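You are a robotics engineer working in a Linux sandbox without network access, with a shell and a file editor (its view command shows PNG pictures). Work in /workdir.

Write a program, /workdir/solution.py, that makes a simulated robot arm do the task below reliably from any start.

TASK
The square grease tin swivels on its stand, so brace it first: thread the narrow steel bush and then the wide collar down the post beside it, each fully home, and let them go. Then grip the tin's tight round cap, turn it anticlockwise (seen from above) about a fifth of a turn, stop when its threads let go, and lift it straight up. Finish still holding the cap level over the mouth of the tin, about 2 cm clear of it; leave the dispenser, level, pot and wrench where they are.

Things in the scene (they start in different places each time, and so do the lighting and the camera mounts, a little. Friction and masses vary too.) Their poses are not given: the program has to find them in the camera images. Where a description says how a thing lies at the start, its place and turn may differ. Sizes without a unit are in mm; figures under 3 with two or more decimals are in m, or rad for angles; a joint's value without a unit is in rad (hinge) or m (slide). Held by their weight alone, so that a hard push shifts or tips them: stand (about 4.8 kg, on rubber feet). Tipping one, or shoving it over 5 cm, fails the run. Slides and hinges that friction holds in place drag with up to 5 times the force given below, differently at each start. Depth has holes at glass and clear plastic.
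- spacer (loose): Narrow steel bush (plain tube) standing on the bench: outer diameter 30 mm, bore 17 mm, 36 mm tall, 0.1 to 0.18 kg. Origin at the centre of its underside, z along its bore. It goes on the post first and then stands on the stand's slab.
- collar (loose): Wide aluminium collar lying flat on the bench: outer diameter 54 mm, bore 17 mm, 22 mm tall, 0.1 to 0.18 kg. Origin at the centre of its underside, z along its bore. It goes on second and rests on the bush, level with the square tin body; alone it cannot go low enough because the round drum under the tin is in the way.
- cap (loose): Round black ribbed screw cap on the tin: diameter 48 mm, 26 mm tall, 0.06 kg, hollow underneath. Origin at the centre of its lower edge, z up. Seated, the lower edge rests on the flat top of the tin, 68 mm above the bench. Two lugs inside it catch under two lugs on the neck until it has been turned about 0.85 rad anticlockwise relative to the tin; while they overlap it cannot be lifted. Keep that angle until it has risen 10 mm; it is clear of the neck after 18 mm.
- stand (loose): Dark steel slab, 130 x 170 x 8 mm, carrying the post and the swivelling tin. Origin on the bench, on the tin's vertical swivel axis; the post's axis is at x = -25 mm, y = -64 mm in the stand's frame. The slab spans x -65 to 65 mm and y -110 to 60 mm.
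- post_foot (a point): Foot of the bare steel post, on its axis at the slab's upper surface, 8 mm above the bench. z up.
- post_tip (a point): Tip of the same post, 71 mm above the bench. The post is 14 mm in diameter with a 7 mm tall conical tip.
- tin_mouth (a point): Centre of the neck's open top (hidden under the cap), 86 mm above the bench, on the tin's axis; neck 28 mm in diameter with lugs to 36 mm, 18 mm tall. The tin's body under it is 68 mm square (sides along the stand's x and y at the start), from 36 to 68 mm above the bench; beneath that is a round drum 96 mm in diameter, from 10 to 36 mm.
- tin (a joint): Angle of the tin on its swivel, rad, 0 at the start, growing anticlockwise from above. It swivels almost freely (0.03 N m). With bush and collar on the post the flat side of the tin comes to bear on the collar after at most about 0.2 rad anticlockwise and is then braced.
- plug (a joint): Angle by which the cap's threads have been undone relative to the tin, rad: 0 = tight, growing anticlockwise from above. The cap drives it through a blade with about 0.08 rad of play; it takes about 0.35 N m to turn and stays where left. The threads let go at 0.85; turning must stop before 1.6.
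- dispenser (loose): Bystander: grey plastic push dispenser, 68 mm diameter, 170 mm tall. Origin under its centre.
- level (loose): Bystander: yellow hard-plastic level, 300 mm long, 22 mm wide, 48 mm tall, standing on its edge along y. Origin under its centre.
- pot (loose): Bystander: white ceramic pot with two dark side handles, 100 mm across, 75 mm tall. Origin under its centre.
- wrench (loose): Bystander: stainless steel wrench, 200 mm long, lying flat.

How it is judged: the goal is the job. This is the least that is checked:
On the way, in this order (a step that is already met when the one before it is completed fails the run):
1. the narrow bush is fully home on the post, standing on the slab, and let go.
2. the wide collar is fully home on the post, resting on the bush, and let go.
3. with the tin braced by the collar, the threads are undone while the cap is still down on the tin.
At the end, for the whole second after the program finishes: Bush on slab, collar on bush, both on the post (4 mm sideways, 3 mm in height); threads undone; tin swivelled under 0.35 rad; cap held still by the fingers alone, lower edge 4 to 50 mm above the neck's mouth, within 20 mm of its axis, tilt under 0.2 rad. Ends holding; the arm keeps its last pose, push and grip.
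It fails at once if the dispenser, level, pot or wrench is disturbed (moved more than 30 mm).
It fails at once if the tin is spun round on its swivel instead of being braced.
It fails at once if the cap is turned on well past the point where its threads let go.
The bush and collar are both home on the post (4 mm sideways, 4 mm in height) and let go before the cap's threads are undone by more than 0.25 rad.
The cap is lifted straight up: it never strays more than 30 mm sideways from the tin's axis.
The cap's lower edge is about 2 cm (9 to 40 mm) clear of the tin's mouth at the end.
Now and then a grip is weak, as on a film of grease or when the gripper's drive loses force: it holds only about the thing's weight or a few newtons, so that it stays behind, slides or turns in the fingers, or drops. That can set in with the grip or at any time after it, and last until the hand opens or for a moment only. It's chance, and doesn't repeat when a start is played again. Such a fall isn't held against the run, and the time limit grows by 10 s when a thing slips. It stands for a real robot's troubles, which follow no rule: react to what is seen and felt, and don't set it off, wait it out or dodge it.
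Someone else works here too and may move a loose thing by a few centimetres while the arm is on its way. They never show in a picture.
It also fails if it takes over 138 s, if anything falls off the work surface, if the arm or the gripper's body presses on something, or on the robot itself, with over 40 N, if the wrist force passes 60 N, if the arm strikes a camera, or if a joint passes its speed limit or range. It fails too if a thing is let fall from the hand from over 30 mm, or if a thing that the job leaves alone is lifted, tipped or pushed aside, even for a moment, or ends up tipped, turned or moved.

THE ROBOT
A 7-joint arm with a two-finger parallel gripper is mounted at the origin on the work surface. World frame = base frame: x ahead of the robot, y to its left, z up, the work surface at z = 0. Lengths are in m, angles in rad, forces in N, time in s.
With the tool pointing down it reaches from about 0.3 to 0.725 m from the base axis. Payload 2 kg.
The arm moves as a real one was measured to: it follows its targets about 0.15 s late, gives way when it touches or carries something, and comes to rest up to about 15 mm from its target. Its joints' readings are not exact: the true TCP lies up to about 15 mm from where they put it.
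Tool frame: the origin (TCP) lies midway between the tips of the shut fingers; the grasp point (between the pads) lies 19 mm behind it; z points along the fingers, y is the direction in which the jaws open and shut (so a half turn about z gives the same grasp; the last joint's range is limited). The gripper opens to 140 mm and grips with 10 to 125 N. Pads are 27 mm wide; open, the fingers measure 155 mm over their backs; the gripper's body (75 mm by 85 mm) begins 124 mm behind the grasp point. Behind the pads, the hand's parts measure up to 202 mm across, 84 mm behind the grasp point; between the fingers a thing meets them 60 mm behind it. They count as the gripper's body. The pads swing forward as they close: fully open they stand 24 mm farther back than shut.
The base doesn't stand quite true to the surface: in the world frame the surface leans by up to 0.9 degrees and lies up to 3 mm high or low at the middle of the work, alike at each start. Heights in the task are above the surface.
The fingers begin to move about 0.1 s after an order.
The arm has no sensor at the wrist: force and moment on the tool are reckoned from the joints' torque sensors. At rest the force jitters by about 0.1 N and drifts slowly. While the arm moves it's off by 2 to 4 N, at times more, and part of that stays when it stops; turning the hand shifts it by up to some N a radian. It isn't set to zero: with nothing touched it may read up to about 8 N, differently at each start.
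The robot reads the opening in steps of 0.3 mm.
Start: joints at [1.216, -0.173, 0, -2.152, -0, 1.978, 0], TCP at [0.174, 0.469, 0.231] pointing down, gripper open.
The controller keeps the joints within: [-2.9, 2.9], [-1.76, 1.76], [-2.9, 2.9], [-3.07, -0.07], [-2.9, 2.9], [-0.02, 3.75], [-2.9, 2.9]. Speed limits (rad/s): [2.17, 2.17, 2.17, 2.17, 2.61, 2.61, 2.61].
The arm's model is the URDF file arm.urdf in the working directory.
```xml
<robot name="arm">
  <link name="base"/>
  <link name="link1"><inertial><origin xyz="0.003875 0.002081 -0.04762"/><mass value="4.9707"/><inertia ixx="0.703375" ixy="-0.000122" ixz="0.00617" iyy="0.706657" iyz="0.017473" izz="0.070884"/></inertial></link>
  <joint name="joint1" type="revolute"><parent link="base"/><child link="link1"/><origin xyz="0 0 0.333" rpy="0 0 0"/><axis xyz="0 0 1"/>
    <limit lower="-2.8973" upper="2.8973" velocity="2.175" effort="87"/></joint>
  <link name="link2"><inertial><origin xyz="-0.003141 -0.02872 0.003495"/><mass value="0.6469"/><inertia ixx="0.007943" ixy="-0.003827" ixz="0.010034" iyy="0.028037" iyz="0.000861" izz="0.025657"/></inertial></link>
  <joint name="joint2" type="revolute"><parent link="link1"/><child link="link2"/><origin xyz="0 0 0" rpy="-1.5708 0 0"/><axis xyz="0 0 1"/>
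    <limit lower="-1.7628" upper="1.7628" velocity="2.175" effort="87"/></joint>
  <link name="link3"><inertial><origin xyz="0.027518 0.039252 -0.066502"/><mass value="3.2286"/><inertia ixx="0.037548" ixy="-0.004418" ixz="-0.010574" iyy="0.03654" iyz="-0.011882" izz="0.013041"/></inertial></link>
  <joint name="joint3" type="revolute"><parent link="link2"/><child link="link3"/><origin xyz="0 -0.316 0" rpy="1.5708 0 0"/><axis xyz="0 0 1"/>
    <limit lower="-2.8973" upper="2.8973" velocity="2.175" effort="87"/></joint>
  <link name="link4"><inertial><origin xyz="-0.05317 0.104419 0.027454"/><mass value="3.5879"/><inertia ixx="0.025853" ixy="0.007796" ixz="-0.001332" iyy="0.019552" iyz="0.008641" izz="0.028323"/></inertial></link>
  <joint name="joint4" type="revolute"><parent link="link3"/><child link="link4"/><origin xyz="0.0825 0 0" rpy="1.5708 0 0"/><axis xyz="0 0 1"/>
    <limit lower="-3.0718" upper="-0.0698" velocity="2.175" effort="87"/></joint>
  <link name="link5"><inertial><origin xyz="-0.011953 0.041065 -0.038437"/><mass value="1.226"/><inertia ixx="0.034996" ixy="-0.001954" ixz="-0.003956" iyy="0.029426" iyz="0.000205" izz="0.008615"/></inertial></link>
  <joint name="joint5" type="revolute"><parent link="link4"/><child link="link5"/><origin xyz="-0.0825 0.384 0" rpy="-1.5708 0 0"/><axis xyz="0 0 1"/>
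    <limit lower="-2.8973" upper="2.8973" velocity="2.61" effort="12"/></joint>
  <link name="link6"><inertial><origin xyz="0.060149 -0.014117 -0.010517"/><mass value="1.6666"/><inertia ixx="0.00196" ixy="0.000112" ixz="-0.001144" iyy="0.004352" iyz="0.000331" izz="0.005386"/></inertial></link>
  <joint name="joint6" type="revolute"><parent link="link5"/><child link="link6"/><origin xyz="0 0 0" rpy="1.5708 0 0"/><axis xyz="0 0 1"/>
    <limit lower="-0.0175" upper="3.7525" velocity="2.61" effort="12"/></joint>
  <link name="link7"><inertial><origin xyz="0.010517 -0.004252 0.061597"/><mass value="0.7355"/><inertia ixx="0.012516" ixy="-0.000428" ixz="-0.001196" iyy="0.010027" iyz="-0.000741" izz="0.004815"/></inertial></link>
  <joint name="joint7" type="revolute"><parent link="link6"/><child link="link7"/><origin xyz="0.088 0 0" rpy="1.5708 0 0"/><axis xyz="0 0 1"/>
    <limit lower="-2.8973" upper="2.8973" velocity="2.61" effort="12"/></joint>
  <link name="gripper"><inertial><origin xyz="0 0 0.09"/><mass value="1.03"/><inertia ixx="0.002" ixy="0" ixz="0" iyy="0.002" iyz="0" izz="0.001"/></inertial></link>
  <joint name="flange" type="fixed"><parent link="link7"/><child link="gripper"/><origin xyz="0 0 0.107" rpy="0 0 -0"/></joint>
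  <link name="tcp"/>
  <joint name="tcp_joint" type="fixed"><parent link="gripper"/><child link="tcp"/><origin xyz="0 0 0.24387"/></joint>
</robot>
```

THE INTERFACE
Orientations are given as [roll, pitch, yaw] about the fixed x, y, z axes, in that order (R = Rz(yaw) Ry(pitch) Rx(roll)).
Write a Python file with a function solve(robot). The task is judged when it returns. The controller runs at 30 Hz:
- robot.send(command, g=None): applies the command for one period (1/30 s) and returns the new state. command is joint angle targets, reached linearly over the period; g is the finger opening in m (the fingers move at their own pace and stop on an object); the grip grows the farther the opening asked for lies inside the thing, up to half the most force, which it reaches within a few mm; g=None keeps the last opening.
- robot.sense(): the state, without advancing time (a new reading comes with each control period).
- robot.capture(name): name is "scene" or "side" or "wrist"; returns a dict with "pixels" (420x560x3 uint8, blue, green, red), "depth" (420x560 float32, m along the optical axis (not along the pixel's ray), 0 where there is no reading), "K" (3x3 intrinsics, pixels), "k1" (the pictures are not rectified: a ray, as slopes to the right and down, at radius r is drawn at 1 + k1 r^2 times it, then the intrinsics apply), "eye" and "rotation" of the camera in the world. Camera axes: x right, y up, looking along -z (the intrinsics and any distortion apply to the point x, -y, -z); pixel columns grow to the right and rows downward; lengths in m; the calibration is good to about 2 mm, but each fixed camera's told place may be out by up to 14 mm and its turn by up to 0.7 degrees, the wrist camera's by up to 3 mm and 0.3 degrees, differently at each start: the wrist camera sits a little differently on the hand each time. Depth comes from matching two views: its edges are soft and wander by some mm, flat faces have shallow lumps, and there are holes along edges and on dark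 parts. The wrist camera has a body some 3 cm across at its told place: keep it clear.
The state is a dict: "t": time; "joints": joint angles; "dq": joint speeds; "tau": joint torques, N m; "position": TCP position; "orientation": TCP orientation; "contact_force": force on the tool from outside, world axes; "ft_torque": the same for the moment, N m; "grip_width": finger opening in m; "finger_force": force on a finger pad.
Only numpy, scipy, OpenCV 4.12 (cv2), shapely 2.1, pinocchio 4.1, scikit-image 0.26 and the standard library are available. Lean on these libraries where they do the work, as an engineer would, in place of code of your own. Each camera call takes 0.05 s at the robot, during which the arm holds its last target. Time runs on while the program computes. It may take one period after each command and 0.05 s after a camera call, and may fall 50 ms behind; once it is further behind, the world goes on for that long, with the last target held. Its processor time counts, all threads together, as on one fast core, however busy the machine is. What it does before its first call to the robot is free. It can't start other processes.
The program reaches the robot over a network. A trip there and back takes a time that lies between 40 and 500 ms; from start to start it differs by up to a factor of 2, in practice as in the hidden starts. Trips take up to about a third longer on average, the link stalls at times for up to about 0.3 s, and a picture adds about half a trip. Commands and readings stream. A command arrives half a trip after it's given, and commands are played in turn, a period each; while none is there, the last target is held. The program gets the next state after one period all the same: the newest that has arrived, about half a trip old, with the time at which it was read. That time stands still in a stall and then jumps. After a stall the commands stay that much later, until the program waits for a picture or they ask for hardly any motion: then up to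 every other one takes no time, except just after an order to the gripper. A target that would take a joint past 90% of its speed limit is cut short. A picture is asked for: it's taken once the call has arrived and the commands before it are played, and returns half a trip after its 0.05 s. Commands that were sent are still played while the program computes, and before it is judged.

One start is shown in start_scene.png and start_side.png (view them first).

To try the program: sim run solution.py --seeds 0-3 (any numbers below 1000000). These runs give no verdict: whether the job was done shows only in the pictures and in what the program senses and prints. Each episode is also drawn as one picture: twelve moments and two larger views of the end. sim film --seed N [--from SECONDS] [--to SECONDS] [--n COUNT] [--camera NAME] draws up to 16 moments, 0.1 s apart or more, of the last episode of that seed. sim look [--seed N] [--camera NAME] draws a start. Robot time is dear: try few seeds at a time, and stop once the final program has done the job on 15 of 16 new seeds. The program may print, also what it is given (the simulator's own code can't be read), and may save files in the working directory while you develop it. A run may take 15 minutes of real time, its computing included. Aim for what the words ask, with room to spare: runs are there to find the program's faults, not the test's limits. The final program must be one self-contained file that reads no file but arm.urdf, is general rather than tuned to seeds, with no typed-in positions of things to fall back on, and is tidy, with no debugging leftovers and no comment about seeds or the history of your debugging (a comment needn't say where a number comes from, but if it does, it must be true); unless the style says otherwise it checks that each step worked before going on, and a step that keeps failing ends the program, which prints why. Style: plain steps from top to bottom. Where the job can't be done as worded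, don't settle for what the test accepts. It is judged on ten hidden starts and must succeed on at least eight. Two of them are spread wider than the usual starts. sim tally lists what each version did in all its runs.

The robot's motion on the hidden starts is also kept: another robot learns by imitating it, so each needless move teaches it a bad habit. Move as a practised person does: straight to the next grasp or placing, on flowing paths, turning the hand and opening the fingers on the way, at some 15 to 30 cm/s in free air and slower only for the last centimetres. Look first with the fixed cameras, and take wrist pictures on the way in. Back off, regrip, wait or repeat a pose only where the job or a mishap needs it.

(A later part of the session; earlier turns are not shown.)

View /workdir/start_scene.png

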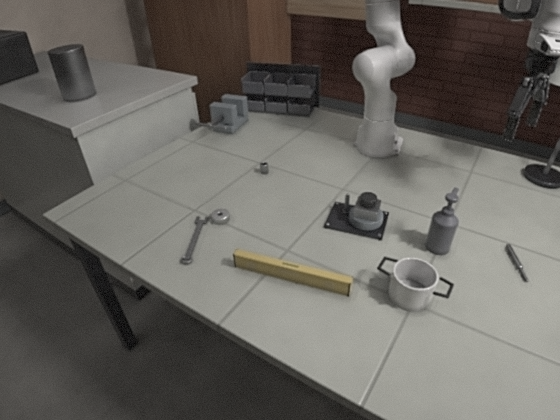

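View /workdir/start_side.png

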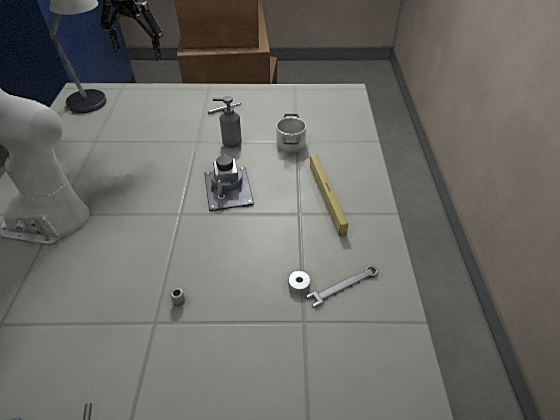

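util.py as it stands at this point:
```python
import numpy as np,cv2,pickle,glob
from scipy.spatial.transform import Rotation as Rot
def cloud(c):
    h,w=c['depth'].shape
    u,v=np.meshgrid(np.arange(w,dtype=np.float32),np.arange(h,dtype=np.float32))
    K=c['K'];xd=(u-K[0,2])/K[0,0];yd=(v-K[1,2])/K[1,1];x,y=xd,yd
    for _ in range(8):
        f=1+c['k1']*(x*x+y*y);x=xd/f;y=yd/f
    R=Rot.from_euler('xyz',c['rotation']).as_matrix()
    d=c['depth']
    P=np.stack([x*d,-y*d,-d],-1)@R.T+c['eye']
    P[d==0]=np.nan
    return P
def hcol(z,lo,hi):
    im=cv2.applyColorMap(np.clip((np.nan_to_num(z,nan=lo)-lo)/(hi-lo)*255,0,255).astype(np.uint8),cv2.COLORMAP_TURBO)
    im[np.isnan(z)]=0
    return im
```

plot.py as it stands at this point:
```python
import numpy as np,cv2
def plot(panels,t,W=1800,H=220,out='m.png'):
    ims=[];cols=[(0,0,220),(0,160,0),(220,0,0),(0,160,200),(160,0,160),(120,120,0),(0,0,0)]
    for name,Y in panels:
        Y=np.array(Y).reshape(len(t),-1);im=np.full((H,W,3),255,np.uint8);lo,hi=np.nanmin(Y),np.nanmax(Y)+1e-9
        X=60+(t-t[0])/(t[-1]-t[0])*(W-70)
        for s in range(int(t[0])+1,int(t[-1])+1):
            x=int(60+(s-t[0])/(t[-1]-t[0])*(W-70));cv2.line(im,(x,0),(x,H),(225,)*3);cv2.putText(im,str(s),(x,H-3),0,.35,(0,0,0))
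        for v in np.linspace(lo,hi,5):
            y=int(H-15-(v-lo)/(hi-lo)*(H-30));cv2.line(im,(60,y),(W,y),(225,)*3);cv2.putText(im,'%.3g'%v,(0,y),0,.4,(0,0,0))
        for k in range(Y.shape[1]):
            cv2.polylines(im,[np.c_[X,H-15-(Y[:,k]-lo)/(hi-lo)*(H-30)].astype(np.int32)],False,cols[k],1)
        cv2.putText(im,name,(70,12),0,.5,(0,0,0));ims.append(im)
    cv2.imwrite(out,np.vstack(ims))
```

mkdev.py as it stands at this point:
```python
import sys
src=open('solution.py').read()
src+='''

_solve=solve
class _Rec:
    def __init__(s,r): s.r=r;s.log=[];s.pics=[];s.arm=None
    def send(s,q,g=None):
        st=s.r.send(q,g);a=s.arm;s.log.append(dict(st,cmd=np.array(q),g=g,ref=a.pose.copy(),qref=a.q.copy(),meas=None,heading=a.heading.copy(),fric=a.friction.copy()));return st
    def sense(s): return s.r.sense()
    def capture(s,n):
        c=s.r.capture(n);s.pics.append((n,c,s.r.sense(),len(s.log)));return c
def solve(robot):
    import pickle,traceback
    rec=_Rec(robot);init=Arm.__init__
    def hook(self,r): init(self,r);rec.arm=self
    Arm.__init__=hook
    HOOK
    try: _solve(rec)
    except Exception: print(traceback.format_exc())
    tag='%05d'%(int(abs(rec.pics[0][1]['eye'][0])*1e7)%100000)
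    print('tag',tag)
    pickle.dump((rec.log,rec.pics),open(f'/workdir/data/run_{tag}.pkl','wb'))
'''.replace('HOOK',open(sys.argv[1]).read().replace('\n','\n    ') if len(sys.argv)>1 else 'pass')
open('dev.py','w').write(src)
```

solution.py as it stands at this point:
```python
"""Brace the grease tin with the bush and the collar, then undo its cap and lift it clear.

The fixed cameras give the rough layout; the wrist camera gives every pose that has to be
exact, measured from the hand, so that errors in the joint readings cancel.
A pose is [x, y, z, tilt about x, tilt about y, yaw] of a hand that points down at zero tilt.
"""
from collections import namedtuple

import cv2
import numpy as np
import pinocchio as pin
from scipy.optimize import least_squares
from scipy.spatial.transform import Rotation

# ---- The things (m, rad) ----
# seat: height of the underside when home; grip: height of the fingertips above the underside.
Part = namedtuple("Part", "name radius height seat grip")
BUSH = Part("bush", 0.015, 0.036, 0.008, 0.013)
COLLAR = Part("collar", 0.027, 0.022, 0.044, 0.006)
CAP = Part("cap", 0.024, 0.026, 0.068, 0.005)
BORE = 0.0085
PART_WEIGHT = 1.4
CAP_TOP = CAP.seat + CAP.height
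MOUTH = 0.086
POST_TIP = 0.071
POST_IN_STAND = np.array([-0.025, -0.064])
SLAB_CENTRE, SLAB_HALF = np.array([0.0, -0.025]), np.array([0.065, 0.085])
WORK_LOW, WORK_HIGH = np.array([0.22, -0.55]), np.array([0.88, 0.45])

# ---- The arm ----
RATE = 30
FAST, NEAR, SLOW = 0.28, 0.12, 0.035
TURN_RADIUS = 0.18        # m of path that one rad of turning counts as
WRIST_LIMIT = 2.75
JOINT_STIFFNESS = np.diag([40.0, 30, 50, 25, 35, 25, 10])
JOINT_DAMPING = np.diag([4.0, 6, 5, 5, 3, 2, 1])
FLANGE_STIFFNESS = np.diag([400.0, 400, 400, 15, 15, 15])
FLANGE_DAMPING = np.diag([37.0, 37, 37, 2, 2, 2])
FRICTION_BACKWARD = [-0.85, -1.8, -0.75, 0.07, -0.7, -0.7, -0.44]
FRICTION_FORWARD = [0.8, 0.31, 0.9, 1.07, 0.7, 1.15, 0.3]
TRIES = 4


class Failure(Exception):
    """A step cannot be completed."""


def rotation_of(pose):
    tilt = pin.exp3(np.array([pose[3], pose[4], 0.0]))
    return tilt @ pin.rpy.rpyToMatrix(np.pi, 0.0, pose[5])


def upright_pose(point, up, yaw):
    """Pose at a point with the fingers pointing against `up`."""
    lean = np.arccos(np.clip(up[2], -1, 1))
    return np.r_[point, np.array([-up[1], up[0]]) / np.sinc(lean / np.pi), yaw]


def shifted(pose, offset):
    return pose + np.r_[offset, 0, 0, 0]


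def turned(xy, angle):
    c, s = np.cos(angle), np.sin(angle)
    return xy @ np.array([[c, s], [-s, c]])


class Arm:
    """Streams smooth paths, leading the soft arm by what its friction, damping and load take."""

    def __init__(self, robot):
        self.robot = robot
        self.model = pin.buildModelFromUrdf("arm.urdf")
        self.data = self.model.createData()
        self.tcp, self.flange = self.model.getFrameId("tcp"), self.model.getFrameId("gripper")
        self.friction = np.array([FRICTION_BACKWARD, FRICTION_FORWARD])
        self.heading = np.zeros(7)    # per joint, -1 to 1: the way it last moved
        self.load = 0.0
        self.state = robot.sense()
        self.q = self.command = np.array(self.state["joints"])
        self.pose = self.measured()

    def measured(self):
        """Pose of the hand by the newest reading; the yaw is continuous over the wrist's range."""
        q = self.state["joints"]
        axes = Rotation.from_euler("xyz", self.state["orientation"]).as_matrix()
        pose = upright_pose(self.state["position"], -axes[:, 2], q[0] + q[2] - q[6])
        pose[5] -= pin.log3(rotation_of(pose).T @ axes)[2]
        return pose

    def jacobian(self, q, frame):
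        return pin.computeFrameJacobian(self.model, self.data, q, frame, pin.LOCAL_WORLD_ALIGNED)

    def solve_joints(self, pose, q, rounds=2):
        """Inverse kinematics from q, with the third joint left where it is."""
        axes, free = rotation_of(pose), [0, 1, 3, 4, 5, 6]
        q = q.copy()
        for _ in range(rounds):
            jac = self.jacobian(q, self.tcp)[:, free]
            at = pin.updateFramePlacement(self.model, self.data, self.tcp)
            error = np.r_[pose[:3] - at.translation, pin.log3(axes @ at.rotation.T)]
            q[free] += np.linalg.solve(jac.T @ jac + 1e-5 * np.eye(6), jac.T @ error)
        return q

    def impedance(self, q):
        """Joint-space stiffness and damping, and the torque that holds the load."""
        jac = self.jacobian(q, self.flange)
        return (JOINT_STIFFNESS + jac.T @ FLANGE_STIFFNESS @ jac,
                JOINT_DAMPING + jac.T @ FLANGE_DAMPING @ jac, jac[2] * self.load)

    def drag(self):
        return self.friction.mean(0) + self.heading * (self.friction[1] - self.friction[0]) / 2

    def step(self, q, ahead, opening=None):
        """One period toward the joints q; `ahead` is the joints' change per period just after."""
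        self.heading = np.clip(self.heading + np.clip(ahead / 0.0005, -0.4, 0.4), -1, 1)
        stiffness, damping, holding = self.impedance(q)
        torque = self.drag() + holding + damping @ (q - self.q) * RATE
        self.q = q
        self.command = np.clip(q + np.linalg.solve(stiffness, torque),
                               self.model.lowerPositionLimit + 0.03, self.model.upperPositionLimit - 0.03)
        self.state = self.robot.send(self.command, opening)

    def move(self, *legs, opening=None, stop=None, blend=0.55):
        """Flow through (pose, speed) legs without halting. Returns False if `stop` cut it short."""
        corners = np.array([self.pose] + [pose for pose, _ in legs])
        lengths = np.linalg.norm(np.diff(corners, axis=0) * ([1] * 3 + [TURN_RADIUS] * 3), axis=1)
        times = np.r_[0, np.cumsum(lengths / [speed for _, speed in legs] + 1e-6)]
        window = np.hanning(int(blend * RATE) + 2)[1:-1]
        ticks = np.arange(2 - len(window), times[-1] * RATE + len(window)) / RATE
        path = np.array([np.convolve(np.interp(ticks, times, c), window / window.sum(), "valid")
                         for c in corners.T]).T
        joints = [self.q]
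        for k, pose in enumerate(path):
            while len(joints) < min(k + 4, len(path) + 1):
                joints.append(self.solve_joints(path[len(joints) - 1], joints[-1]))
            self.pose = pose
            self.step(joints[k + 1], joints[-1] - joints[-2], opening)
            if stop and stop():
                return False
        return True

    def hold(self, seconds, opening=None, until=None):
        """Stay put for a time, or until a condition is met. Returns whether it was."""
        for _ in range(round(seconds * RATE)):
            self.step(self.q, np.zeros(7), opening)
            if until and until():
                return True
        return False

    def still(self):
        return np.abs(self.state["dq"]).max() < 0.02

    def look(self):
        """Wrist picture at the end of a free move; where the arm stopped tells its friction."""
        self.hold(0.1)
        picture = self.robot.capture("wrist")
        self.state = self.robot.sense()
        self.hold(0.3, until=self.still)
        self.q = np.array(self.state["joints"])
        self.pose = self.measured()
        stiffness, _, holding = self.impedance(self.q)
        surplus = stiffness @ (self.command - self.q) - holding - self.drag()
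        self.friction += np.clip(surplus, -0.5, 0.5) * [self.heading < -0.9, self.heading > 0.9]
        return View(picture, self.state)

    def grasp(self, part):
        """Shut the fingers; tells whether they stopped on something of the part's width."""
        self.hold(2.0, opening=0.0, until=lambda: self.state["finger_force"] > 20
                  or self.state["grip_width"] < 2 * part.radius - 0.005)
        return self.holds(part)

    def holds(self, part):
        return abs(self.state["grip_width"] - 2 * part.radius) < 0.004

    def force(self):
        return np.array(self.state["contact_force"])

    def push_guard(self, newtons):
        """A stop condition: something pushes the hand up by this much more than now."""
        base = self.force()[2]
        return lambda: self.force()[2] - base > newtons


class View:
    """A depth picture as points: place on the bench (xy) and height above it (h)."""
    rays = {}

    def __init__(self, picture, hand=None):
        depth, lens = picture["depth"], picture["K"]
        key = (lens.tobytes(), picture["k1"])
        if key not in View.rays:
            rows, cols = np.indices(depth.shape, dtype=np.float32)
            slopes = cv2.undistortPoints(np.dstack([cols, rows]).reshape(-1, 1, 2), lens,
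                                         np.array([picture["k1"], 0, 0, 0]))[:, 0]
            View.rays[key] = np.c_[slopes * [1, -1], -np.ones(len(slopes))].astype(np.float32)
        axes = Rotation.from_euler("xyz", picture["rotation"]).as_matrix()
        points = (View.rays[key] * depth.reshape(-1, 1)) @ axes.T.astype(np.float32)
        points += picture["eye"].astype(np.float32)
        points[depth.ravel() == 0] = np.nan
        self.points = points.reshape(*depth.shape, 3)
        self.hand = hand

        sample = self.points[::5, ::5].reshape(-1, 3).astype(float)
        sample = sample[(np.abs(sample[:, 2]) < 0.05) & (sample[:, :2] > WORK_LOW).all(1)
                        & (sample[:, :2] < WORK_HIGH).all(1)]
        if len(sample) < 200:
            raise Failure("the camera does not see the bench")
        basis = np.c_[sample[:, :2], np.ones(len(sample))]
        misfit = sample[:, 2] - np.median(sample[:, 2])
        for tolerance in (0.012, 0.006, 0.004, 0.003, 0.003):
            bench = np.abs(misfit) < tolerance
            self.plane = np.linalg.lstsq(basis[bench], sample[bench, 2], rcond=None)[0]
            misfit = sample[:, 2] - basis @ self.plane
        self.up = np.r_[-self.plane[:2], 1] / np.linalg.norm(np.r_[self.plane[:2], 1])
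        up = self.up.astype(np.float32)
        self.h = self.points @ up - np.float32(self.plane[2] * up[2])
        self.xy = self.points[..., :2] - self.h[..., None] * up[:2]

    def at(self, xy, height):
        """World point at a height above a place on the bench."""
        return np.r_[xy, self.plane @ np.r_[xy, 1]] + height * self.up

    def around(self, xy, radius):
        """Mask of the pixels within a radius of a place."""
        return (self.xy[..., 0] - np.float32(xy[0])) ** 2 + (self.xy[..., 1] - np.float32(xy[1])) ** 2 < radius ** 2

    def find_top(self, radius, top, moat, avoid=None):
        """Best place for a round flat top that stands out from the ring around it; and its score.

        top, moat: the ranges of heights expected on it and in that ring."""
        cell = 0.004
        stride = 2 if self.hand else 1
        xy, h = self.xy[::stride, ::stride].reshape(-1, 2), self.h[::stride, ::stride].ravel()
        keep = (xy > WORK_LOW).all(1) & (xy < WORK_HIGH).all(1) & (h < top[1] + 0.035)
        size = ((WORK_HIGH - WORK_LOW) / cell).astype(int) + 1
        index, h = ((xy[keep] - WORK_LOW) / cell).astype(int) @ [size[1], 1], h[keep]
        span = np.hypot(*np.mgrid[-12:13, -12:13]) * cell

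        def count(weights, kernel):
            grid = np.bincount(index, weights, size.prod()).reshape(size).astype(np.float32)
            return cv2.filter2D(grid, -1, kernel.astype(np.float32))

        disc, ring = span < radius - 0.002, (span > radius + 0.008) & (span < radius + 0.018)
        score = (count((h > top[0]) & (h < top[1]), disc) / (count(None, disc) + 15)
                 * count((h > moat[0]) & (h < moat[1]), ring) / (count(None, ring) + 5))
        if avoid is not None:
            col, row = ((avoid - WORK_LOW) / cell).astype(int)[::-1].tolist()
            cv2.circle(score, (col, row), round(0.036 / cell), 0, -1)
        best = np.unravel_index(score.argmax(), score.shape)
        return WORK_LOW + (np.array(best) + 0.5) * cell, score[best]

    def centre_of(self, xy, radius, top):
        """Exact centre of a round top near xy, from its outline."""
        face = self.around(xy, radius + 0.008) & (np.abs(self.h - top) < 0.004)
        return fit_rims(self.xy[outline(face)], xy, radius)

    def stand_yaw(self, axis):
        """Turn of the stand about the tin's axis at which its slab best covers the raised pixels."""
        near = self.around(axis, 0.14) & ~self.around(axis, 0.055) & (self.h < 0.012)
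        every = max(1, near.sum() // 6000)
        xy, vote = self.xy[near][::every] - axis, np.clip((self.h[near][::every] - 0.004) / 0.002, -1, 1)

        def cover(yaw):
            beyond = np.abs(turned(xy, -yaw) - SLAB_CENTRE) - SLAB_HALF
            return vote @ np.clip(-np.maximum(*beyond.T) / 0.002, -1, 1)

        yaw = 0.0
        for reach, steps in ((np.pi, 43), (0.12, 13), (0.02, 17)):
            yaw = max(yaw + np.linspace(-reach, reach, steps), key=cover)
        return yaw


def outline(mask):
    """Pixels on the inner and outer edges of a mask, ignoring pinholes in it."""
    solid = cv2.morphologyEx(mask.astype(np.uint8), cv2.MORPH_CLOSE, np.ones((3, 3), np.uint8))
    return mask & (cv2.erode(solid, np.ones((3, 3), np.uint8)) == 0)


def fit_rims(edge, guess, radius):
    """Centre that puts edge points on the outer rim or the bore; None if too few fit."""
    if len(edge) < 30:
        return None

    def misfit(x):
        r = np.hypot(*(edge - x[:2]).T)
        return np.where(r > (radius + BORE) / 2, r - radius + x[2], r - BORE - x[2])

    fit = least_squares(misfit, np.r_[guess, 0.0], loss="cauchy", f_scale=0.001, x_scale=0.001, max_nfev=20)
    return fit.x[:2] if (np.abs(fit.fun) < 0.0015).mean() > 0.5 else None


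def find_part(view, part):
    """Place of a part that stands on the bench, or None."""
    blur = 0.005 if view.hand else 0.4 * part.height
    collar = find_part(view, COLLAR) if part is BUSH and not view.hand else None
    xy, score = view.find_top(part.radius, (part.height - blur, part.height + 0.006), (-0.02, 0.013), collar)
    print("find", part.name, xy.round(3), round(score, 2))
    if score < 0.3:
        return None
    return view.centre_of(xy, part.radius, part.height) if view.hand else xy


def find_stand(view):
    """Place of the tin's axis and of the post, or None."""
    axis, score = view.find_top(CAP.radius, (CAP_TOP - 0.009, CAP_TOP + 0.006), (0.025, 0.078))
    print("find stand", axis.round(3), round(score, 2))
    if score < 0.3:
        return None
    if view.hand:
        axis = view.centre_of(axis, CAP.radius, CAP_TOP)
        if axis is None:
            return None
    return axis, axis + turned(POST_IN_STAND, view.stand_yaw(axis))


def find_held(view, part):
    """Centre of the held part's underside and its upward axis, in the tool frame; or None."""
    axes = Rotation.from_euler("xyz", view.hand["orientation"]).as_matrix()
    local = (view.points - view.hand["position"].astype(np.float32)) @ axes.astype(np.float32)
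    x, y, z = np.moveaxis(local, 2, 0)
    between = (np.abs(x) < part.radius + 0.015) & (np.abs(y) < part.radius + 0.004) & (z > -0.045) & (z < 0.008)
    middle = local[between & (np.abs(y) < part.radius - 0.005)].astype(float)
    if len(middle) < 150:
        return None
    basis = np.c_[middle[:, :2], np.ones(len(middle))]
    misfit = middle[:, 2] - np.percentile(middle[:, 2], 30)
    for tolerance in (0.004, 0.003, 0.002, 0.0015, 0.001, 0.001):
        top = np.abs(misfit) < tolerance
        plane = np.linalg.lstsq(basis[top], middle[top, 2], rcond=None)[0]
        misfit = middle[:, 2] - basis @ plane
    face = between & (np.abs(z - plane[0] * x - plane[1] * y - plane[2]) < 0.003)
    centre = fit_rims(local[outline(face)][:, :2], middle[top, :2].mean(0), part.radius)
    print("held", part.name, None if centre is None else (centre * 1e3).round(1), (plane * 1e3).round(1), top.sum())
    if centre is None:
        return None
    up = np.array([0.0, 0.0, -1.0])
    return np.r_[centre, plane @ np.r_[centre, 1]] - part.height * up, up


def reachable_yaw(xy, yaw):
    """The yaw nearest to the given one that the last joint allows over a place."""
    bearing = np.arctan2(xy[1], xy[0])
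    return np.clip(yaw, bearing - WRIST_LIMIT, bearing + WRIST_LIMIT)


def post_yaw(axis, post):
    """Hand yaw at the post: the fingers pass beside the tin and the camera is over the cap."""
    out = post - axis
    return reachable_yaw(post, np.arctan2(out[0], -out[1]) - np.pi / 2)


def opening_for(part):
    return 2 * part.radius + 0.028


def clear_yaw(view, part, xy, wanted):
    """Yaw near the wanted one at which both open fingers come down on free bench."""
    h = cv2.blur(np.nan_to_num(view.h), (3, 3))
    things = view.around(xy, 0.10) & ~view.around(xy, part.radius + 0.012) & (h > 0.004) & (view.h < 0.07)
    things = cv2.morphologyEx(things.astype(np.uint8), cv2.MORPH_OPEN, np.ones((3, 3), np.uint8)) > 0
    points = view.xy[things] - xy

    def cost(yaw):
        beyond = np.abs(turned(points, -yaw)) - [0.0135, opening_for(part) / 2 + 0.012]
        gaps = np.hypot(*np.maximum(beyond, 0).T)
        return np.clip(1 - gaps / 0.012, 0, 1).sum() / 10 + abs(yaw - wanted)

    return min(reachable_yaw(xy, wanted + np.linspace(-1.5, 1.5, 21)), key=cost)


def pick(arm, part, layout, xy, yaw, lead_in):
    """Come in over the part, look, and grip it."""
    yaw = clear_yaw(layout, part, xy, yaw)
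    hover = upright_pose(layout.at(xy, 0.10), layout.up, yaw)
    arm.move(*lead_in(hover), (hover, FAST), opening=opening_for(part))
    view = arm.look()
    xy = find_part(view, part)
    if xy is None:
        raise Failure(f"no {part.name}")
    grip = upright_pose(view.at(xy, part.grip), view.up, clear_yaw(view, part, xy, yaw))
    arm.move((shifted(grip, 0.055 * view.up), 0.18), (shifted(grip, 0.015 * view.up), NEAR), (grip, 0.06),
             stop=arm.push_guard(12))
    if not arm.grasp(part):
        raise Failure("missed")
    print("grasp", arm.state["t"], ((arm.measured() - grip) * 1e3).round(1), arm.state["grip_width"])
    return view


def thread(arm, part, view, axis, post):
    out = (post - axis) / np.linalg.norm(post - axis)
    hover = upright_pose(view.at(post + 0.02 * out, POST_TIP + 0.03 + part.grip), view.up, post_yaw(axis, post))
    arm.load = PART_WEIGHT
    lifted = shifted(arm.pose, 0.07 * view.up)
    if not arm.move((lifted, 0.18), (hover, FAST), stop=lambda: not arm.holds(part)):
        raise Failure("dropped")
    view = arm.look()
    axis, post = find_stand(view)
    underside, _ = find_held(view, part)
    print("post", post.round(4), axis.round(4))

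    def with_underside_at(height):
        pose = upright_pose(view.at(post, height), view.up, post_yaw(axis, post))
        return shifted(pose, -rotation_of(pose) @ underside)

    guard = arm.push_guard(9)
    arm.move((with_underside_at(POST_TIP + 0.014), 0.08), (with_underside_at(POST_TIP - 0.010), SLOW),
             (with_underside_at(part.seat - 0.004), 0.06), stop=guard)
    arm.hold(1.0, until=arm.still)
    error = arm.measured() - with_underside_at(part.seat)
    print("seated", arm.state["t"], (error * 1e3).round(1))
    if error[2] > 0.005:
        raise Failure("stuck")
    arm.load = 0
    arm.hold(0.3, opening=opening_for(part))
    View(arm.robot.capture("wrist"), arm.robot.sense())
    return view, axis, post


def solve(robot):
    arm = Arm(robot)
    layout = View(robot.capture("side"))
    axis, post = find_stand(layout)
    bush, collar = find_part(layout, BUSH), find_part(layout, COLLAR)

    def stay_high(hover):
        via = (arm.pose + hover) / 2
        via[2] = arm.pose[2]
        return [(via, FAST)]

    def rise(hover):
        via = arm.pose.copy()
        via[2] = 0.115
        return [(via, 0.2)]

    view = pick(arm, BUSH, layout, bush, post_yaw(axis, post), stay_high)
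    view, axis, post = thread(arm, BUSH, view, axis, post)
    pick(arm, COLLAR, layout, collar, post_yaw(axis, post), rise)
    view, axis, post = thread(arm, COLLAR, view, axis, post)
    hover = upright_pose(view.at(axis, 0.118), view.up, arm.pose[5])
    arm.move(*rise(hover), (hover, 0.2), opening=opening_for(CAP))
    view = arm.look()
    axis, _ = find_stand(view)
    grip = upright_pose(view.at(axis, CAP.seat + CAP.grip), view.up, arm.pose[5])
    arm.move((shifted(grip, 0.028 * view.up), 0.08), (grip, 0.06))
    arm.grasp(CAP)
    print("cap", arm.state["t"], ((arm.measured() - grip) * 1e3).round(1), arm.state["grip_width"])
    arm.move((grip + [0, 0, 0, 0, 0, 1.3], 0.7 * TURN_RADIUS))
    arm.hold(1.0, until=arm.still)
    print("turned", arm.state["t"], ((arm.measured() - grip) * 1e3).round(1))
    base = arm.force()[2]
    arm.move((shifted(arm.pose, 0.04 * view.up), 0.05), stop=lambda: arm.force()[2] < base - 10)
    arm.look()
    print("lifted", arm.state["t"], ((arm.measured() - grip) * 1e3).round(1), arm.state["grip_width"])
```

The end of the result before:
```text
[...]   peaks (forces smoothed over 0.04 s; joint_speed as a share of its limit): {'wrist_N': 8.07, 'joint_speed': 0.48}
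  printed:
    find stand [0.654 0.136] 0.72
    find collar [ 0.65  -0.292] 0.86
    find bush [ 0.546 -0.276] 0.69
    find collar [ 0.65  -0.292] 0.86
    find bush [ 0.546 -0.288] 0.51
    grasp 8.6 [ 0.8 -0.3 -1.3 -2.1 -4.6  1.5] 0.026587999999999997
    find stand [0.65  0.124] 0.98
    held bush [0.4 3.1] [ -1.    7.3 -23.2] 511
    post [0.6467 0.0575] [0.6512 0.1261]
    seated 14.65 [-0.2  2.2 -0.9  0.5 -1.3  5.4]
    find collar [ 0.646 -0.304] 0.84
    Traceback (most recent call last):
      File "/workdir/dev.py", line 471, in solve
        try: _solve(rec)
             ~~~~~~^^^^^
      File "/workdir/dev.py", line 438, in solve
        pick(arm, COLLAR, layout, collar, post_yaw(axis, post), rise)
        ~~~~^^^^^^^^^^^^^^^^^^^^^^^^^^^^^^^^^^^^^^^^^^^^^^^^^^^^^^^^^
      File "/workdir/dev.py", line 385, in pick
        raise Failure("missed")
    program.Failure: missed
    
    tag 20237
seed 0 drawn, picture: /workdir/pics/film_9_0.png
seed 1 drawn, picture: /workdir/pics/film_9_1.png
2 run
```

```bash
cd /workdir; cat > show.py <<'E'
import sys
from util import *;from plot import plot
log,pics=pickle.load(open(f'data/run_{sys.argv[1]}.pkl','rb'))
g=lambda k:np.array([l[k] for l in log]);t=g('t')
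a,b=(float(sys.argv[2]),float(sys.argv[3])) if len(sys.argv)>2 else (0,999)
m=(t>a)&(t<b)
ref=g('ref');pos=g('position')
from scipy.spatial import cKDTree
dense=np.array([np.interp(np.arange(0,len(t)-1,.1),np.arange(len(t)),ref[:,k]) for k in range(3)]).T
ct=np.array([(lambda w:p-w[np.linalg.norm(w-p,axis=1).argmin()])(dense[max(0,i-35)*10:i*10+1]) for i,p in enumerate(pos)])
plot([('z ref,meas',np.c_[ref[:,2],pos[:,2]][m]),('cross',(ct*1e3).clip(-8,8)[m]),('dq',g('dq')[m]),('F',g('contact_force')[m]),('Tz',g('ft_torque')[m,2]),('w, ff',np.c_[g('grip_width')*1e3,g('finger_force')][m])],t[m])
I=[c['pixels'] for n,c,s,i in pics if n=='wrist']
while len(I)%4: I.append(I[0]*0)
cv2.imwrite('m2.png',np.vstack([np.hstack(I[i:i+4]) for i in range(0,len(I),4)]))
E
python3 -c "
from util import *
for t in('22029','20237'):
    log,pics=pickle.load(open(f'data/run_{t}.pkl','rb'))
    print([(round(l['t'],2),round(l['grip_width']*1e3,1),round(l['finger_force'])) for l in log[-45:]]);print(log[-1]['fric'].round(2))
"; python3 show.py 20237
```

View /workdir/m.png

View /workdir/m2.png

```text
[(6.16, 58.1, 0), (6.19, 58.1, 0), (6.22, 58.1, 0), (6.26, 58.1, 0), (6.27, 58.1, 0), (6.3, 58.1, 0), (6.33, 58.1, 0), (6.37, 58.1, 0), (6.42, 58.1, 0), (6.46, 58.1, 0), (6.48, 58.1, 0), (6.52, 58.1, 0), (6.55, 58.1, 0), (6.58, 58.1, 0), (6.61, 58.1, 0), (6.64, 58.1, 0), (6.67, 58.1, 0), (6.72, 58.1, 0), (6.75, 58.1, 0), (6.78, 58.1, 0), (6.82, 58.1, 0), (6.85, 58.1, 0), (6.88, 58.1, 0), (6.92, 58.1, 0), (6.92, 58.1, 0), (6.94, 58.1, 0), (6.97, 58.1, 0), (7.01, 58.1, 0), (7.08, 58.1, 0), (7.12, 58.1, 0), (7.16, 58.1, 0), (7.19, 58.1, 0), (7.22, 58.1, 0), (7.24, 58.1, 0), (7.28, 58.1, 0), (7.31, 58.1, 0), (7.34, 58.1, 0), (7.38, 58.1, 0), (7.42, 58.1, 0), (7.45, 58.1, 0), (7.49, 50.0, 0), (7.53, 41.9, 0), (7.56, 33.5, 0), (7.58, 27.7, 21), (7.62, 25.7, 65)]
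[[-0.49 -1.8  -0.75  0.07 -0.93 -0.7  -0.44]
 [ 0.8  -0.19  0.9   0.64  0.7   1.15  0.26]]
[(20.04, 82.1, 0), (20.07, 82.1, 0), (20.11, 82.1, 0), (20.14, 82.1, 0), (20.18, 82.1, 0), (20.18, 82.1, 0), (20.18, 82.1, 0), (20.21, 82.1, 0), (20.24, 82.1, 0), (20.27, 82.1, 0), (20.31, 82.1, 0), (20.34, 82.1, 0), (20.39, 82.1, 0), (20.43, 82.1, 0), (20.46, 82.1, 0), (20.49, 82.1, 0), (20.52, 82.1, 0), (20.56, 82.1, 0), (20.64, 82.1, 0), (20.68, 82.1, 0), (20.71, 82.1, 0), (20.74, 82.1, 0), (20.77, 82.1, 0), (20.81, 82.1, 0), (20.84, 82.1, 0), (20.88, 82.1, 0), (20.91, 82.1, 0), (20.94, 82.1, 0), (20.98, 82.1, 0), (21.01, 82.1, 0), (21.04, 82.1, 0), (21.07, 82.1, 0), (21.11, 82.1, 0), (21.14, 82.1, 0), (21.18, 82.1, 0), (21.21, 82.1, 0), (21.24, 82.1, 0), (21.27, 82.1, 0), (21.31, 82.1, 0), (21.34, 82.1, 0), (21.38, 79.8, 0), (21.41, 72.0, 0), (21.44, 63.9, 0), (21.48, 55.5, 0), (21.51, 49.7, 66)]
[[-0.3  -1.8  -0.75  0.07 -0.86 -0.72 -0.2 ]
 [ 0.3  -0.44  0.9   0.95  0.8   1.15 -0.04]]
```

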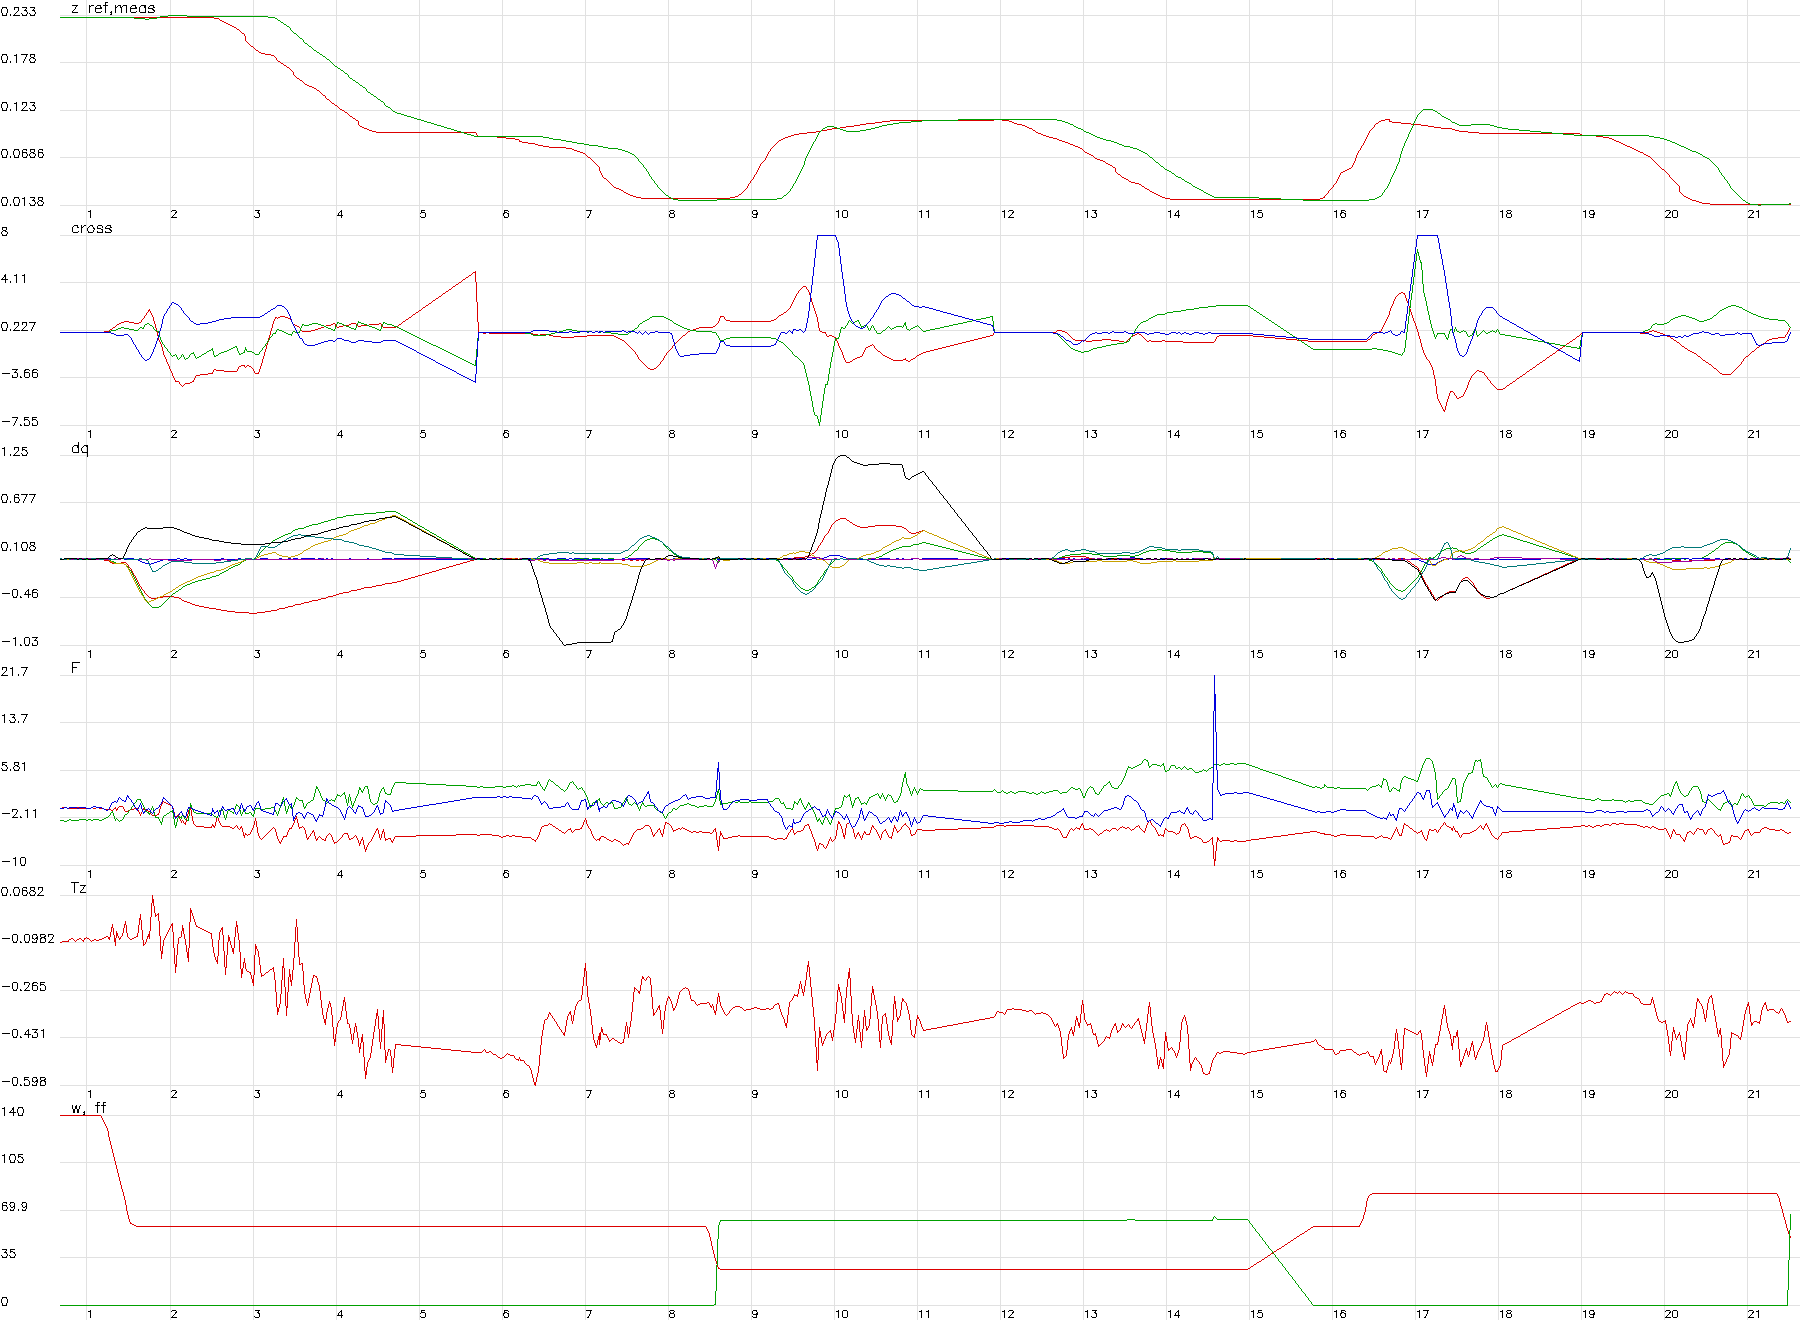

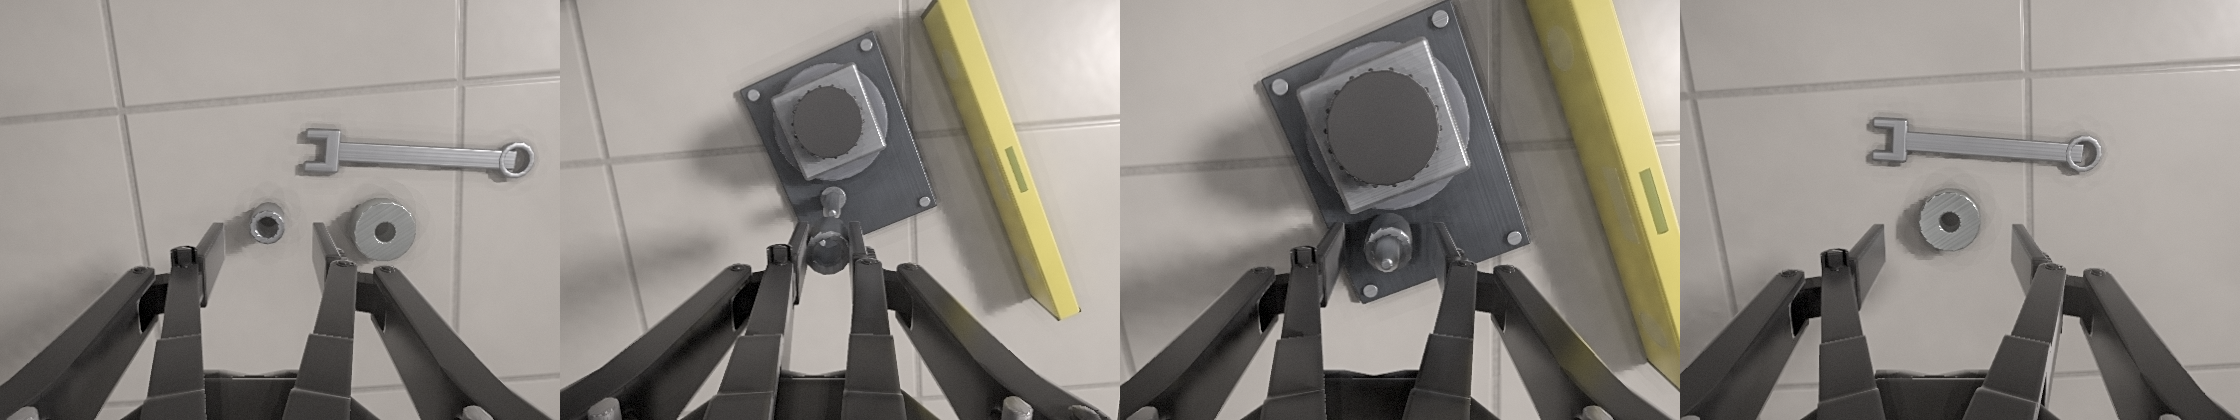

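```bash
cd /workdir; cat > t4.py <<'E'
from util import *
import solution as S,sys
np.set_printoptions(precision=1,suppress=True,linewidth=150)
log,pics=pickle.load(open(f'data/run_{sys.argv[1]}.pkl','rb'))
ims=[]
for k in map(int,sys.argv[2:]):
    n,c,s,i=pics[k];v=S.View(c,s);R=Rot.from_euler('xyz',s['orientation']).as_matrix()
    a,p=S.find_stand(v);m=v.around(p,.012)&(v.h>.066)&(v.h<.074)
    print(k,'up',v.up*1e3,'axis',a*1e3,'post',p*1e3,'tip',v.xy[m].mean(0)*1e3,'3d',v.at(p,.044)*1e3,'tool',R.T@(v.at(p,.044)-s['position'])*1e3,'q',s['joints']*1e3,R.T@(c['eye']-s['position'])*1e3)
    sl=np.s_[170:300,210:330];z=((v.points-s['position'])@R)[...,2]
    ims.append(cv2.resize(np.vstack([c['pixels'][sl],hcol(-z,-.05,.04)[sl]]),None,fx=5,fy=5,interpolation=0))
cv2.imwrite('m.png',np.hstack(ims))
E
python3 t4.py 20237 2 3
```

View /workdir/m.png

```text
find stand [0.7 0.1] 0.98
2 up [ -8.4  28.9 999.5] axis [651.2 126.1] post [646.7  57.5] tip [647.1  59.2] 3d [646.3  58.8  47. ] tool [-8.4  1.4 64.9] q [  101.5   373.6    -5.8 -1757.3   -37.3  2129.2  1776. ] [ -71.4   -3.2 -223.1]
find stand [0.7 0.1] 0.99
3 up [ -8.3  28.  999.6] axis [650.3 127.6] post [646.1  59. ] tip [646.2  60.8] 3d [645.7  60.3  46.5] tool [ -2.5   3.1 -27.3] q [  102.9   500.6    -3.9 -1819.3   -37.4  2325.2  1761.4] [ -70.8   -3.2 -223.2]
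```

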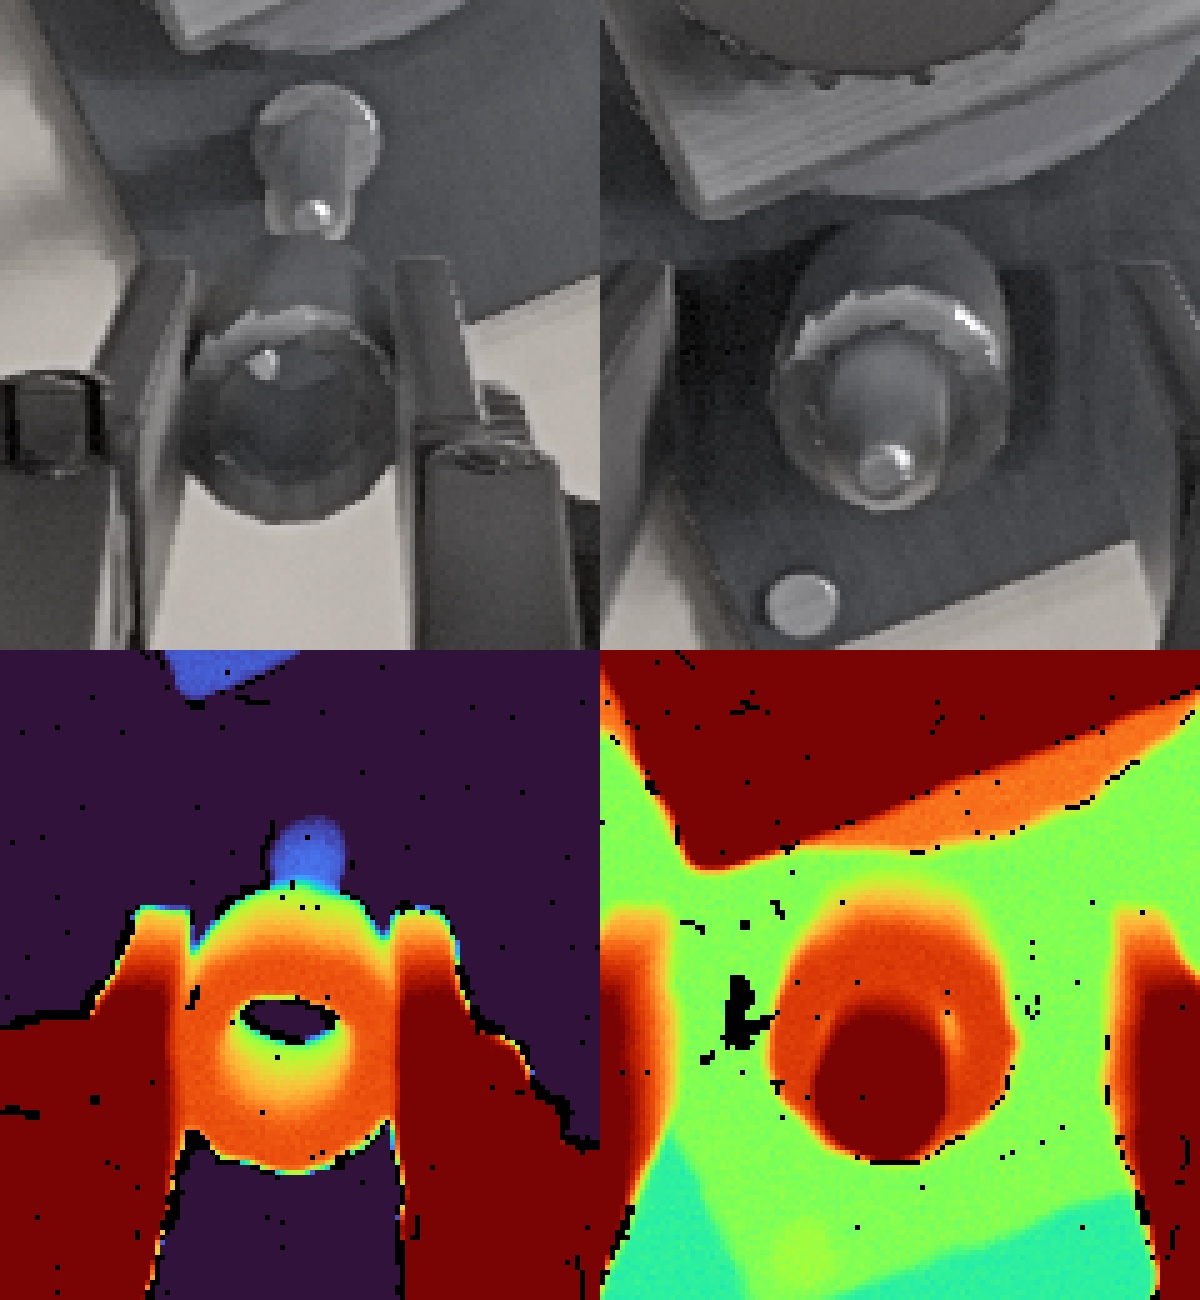

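```bash
cd /workdir; python3 - <<'E'
s=open('solution.py').read()
def R(a,b):
    global s
    assert a in s,a
    s=s.replace(a,b)
R('JOINT_DAMPING = np.diag([4.0, 6, 5, 5, 3, 2, 1])\n','')
R('FLANGE_DAMPING = np.diag([37.0, 37, 37, 2, 2, 2])\n','')
R('''        return (JOINT_STIFFNESS + jac.T @ FLANGE_STIFFNESS @ jac,
                JOINT_DAMPING + jac.T @ FLANGE_DAMPING @ jac, jac[2] * self.load)''','''        return JOINT_STIFFNESS + jac.T @ FLANGE_STIFFNESS @ jac, jac[2] * self.load''')
R('stiffness, damping, holding','stiffness, holding');R('stiffness, _, holding','stiffness, holding')
R(' + damping @ (q - self.q) * RATE','')
R('def step(self, q, ahead, opening=None):','def step(self, q, opening=None):')
R('np.clip(ahead / 0.0005, -0.4, 0.4)','np.clip((q - self.q) / 0.0005, -0.4, 0.4)')
R('''        joints = [self.q]
        for k, pose in enumerate(path):
            while len(joints) < min(k + 4, len(path) + 1):
                joints.append(self.solve_joints(path[len(joints) - 1], joints[-1]))
            self.pose = pose
            self.step(joints[k + 1], joints[-1] - joints[-2], opening)
''','''        for pose in path:
            self.pose = pose
            self.step(self.solve_joints(pose, self.q), opening)
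''')
R('self.step(self.q, np.zeros(7), opening)','self.step(self.q, opening)')
R('self.hold(0.1)','self.hold(0.2)')
R('< 2 * part.radius - 0.005)','< 2 * part.radius - 0.01)')
R('abs(self.state["grip_width"] - 2 * part.radius) < 0.004','-0.008 < self.state["grip_width"] - 2 * part.radius < 0.003')
R('& (h > 0.004) & (view.h < 0.07)','& (h > 0.004)\n    things &= cv2.dilate((view.h > 0.075).astype(np.uint8), np.ones((13, 13), np.uint8)) == 0')
open('solution.py','w').write(s)
E
python3 mkdev.py; sim run dev.py --seeds 0-2
```

```text
seed 0: ran (33.19 s, 0.13 s of it while the program computed)
  peaks (forces smoothed over 0.04 s; joint_speed as a share of its limit): {'wrist_N': 21.99, 'joint_speed': 0.28}
  printed:
    find stand [0.566 0.2  ] 0.78
    find collar [ 0.438 -0.172] 0.83
    find bush [ 0.598 -0.08 ] 0.68
    find collar [ 0.438 -0.172] 0.83
    find bush [ 0.606 -0.096] 0.52
    grasp 6.7917 [-0.7  0.3 -0.2  1.8 -0.6 -2. ] 0.028033
    find stand [0.578 0.188] 0.98
    held bush [-3.1  1.9] [ -4.7   7.3 -22.2] 505
    post [0.5452 0.1271] [0.5769 0.1881]
    seated 11.9583 [ 0.   2.3 -0.8  3.2 -5.9  3.7]
    find collar [ 0.442 -0.188] 0.83
    grasp 17.3417 [-2.2  1.8  1.1  1.5 -2.6  1.6] 0.05202
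    find stand [0.578 0.188] 0.98
    held collar [-3.5  1.8] [  1.6   3.4 -13.5] 3365
    post [0.5451 0.1268] [0.5767 0.1879]
    seated 22.1 [ 0.3  2.4 -0.3  5.5 -5.3  1.4]
    find stand [0.578 0.184] 0.92
    cap 26.8083 [-1.1 -0.  -2.6  2.2  1.9 -1.5] 0.045084
    turned 29.9583 [ 2.9000e+00 -1.0000e+00 -2.2000e+00  4.4000e+00 -7.7000e+00  1.2582e+03]
    lifted 31.65 [ 3.0000e-01  8.0000e-01  3.7600e+01 -4.0000e-01  9.0000e-01  1.2969e+03] 0.044794999999999995
    tag 22029
seed 1: ran (15.09 s, 0.14 s of it while the program computed)
  peaks (forces smoothed over 0.04 s; joint_speed as a share of its limit): {'wrist_N': 6.23, 'joint_speed': 0.3}
  printed:
    find stand [0.654 0.136] 0.72
    find collar [ 0.65  -0.292] 0.86
    find bush [ 0.546 -0.276] 0.69
    find collar [ 0.65  -0.292] 0.86
    find bush [ 0.546 -0.288] 0.51
    grasp 7.7167 [ 0.4 -0.5  0.4 -0.4 -3.8 -1.5] 0.026876999999999998
    find stand [0.65  0.124] 0.97
    held bush [-5.7  4. ] [  0.6   7.4 -21.5] 494
    post [0.6462 0.0575] [0.6511 0.126 ]
    seated 13.325 [-0.5  5.2 14.6  3.5  0.8  4.8]
    Traceback (most recent call last):
      File "/workdir/dev.py", line 466, in solve
        try: _solve(rec)
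             ~~~~~~^^^^^
      File "/workdir/dev.py", line 432, in solve
        view, axis, post = thread(arm, BUSH, view, axis, post)
                           ~~~~~~^^^^^^^^^^^^^^^^^^^^^^^^^^^^^
      File "/workdir/dev.py", line 408, in thread
        raise Failure("stuck")
    program.Failure: stuck
    
    tag 20237
seed 2: ran (37.16 s, 0.13 s of it while the program computed)
  peaks (forces smoothed over 0.04 s; joint_speed as a share of its limit): {'wrist_N': 21.76, 'joint_speed': 0.31}; upsets: ['spacer was moved 19 mm at 4.4 s']
  printed:
    find stand [0.518 0.084] 0.75
    find collar [ 0.538 -0.244] 0.82
    find bush [ 0.586 -0.108] 0.71
    find collar [ 0.538 -0.244] 0.82
    find bush [ 0.594 -0.144] 0.47
    grasp 7.6333 [-3.4 -0.1  0.8  5.7  7.5 -3.7] 0.026587999999999997
    find stand [0.514 0.06 ] 0.98
    held bush [-3.5  0.6] [ -3.5   6.7 -21.2] 501
    post [0.4717 0.0054] [0.5142 0.0594]
    seated 13.1833 [-1.5  0.9 -0.4  1.6  3.8 -0.5]
    find collar [ 0.522 -0.268] 0.85
    grasp 19.2417 [-2.4  0.3  1.   1.9  5.9 -0.2] 0.050574999999999995
    find stand [0.514 0.06 ] 0.98
    held collar [-3.5  0.9] [  3.2   9.9 -15. ] 3492
    post [0.4717 0.0055] [0.5141 0.0595]
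    seated 24.55 [-1.2  1.1 -0.1  1.9  3.4  1.6]
    find stand [0.514 0.056] 0.89
    cap 29.725 [-2.6 -1.5  0.8 -2.4  6.  -0.5] 0.044794999999999995
    turned 33.1333 [ 3.0000e+00 -3.8000e+00  1.2000e+00 -1.7000e+00 -8.9000e+00  1.2463e+03]
    lifted 35.4167 [-3.0000e-01 -1.6000e+00  4.2400e+01 -3.7000e+00  3.4000e+00  1.2977e+03] 0.044794999999999995
    tag 05572
seed 0 drawn, picture: /workdir/pics/film_12_0.png
seed 1 drawn, picture: /workdir/pics/film_12_1.png
seed 2 drawn, picture: /workdir/pics/film_12_2.png
3 run
```

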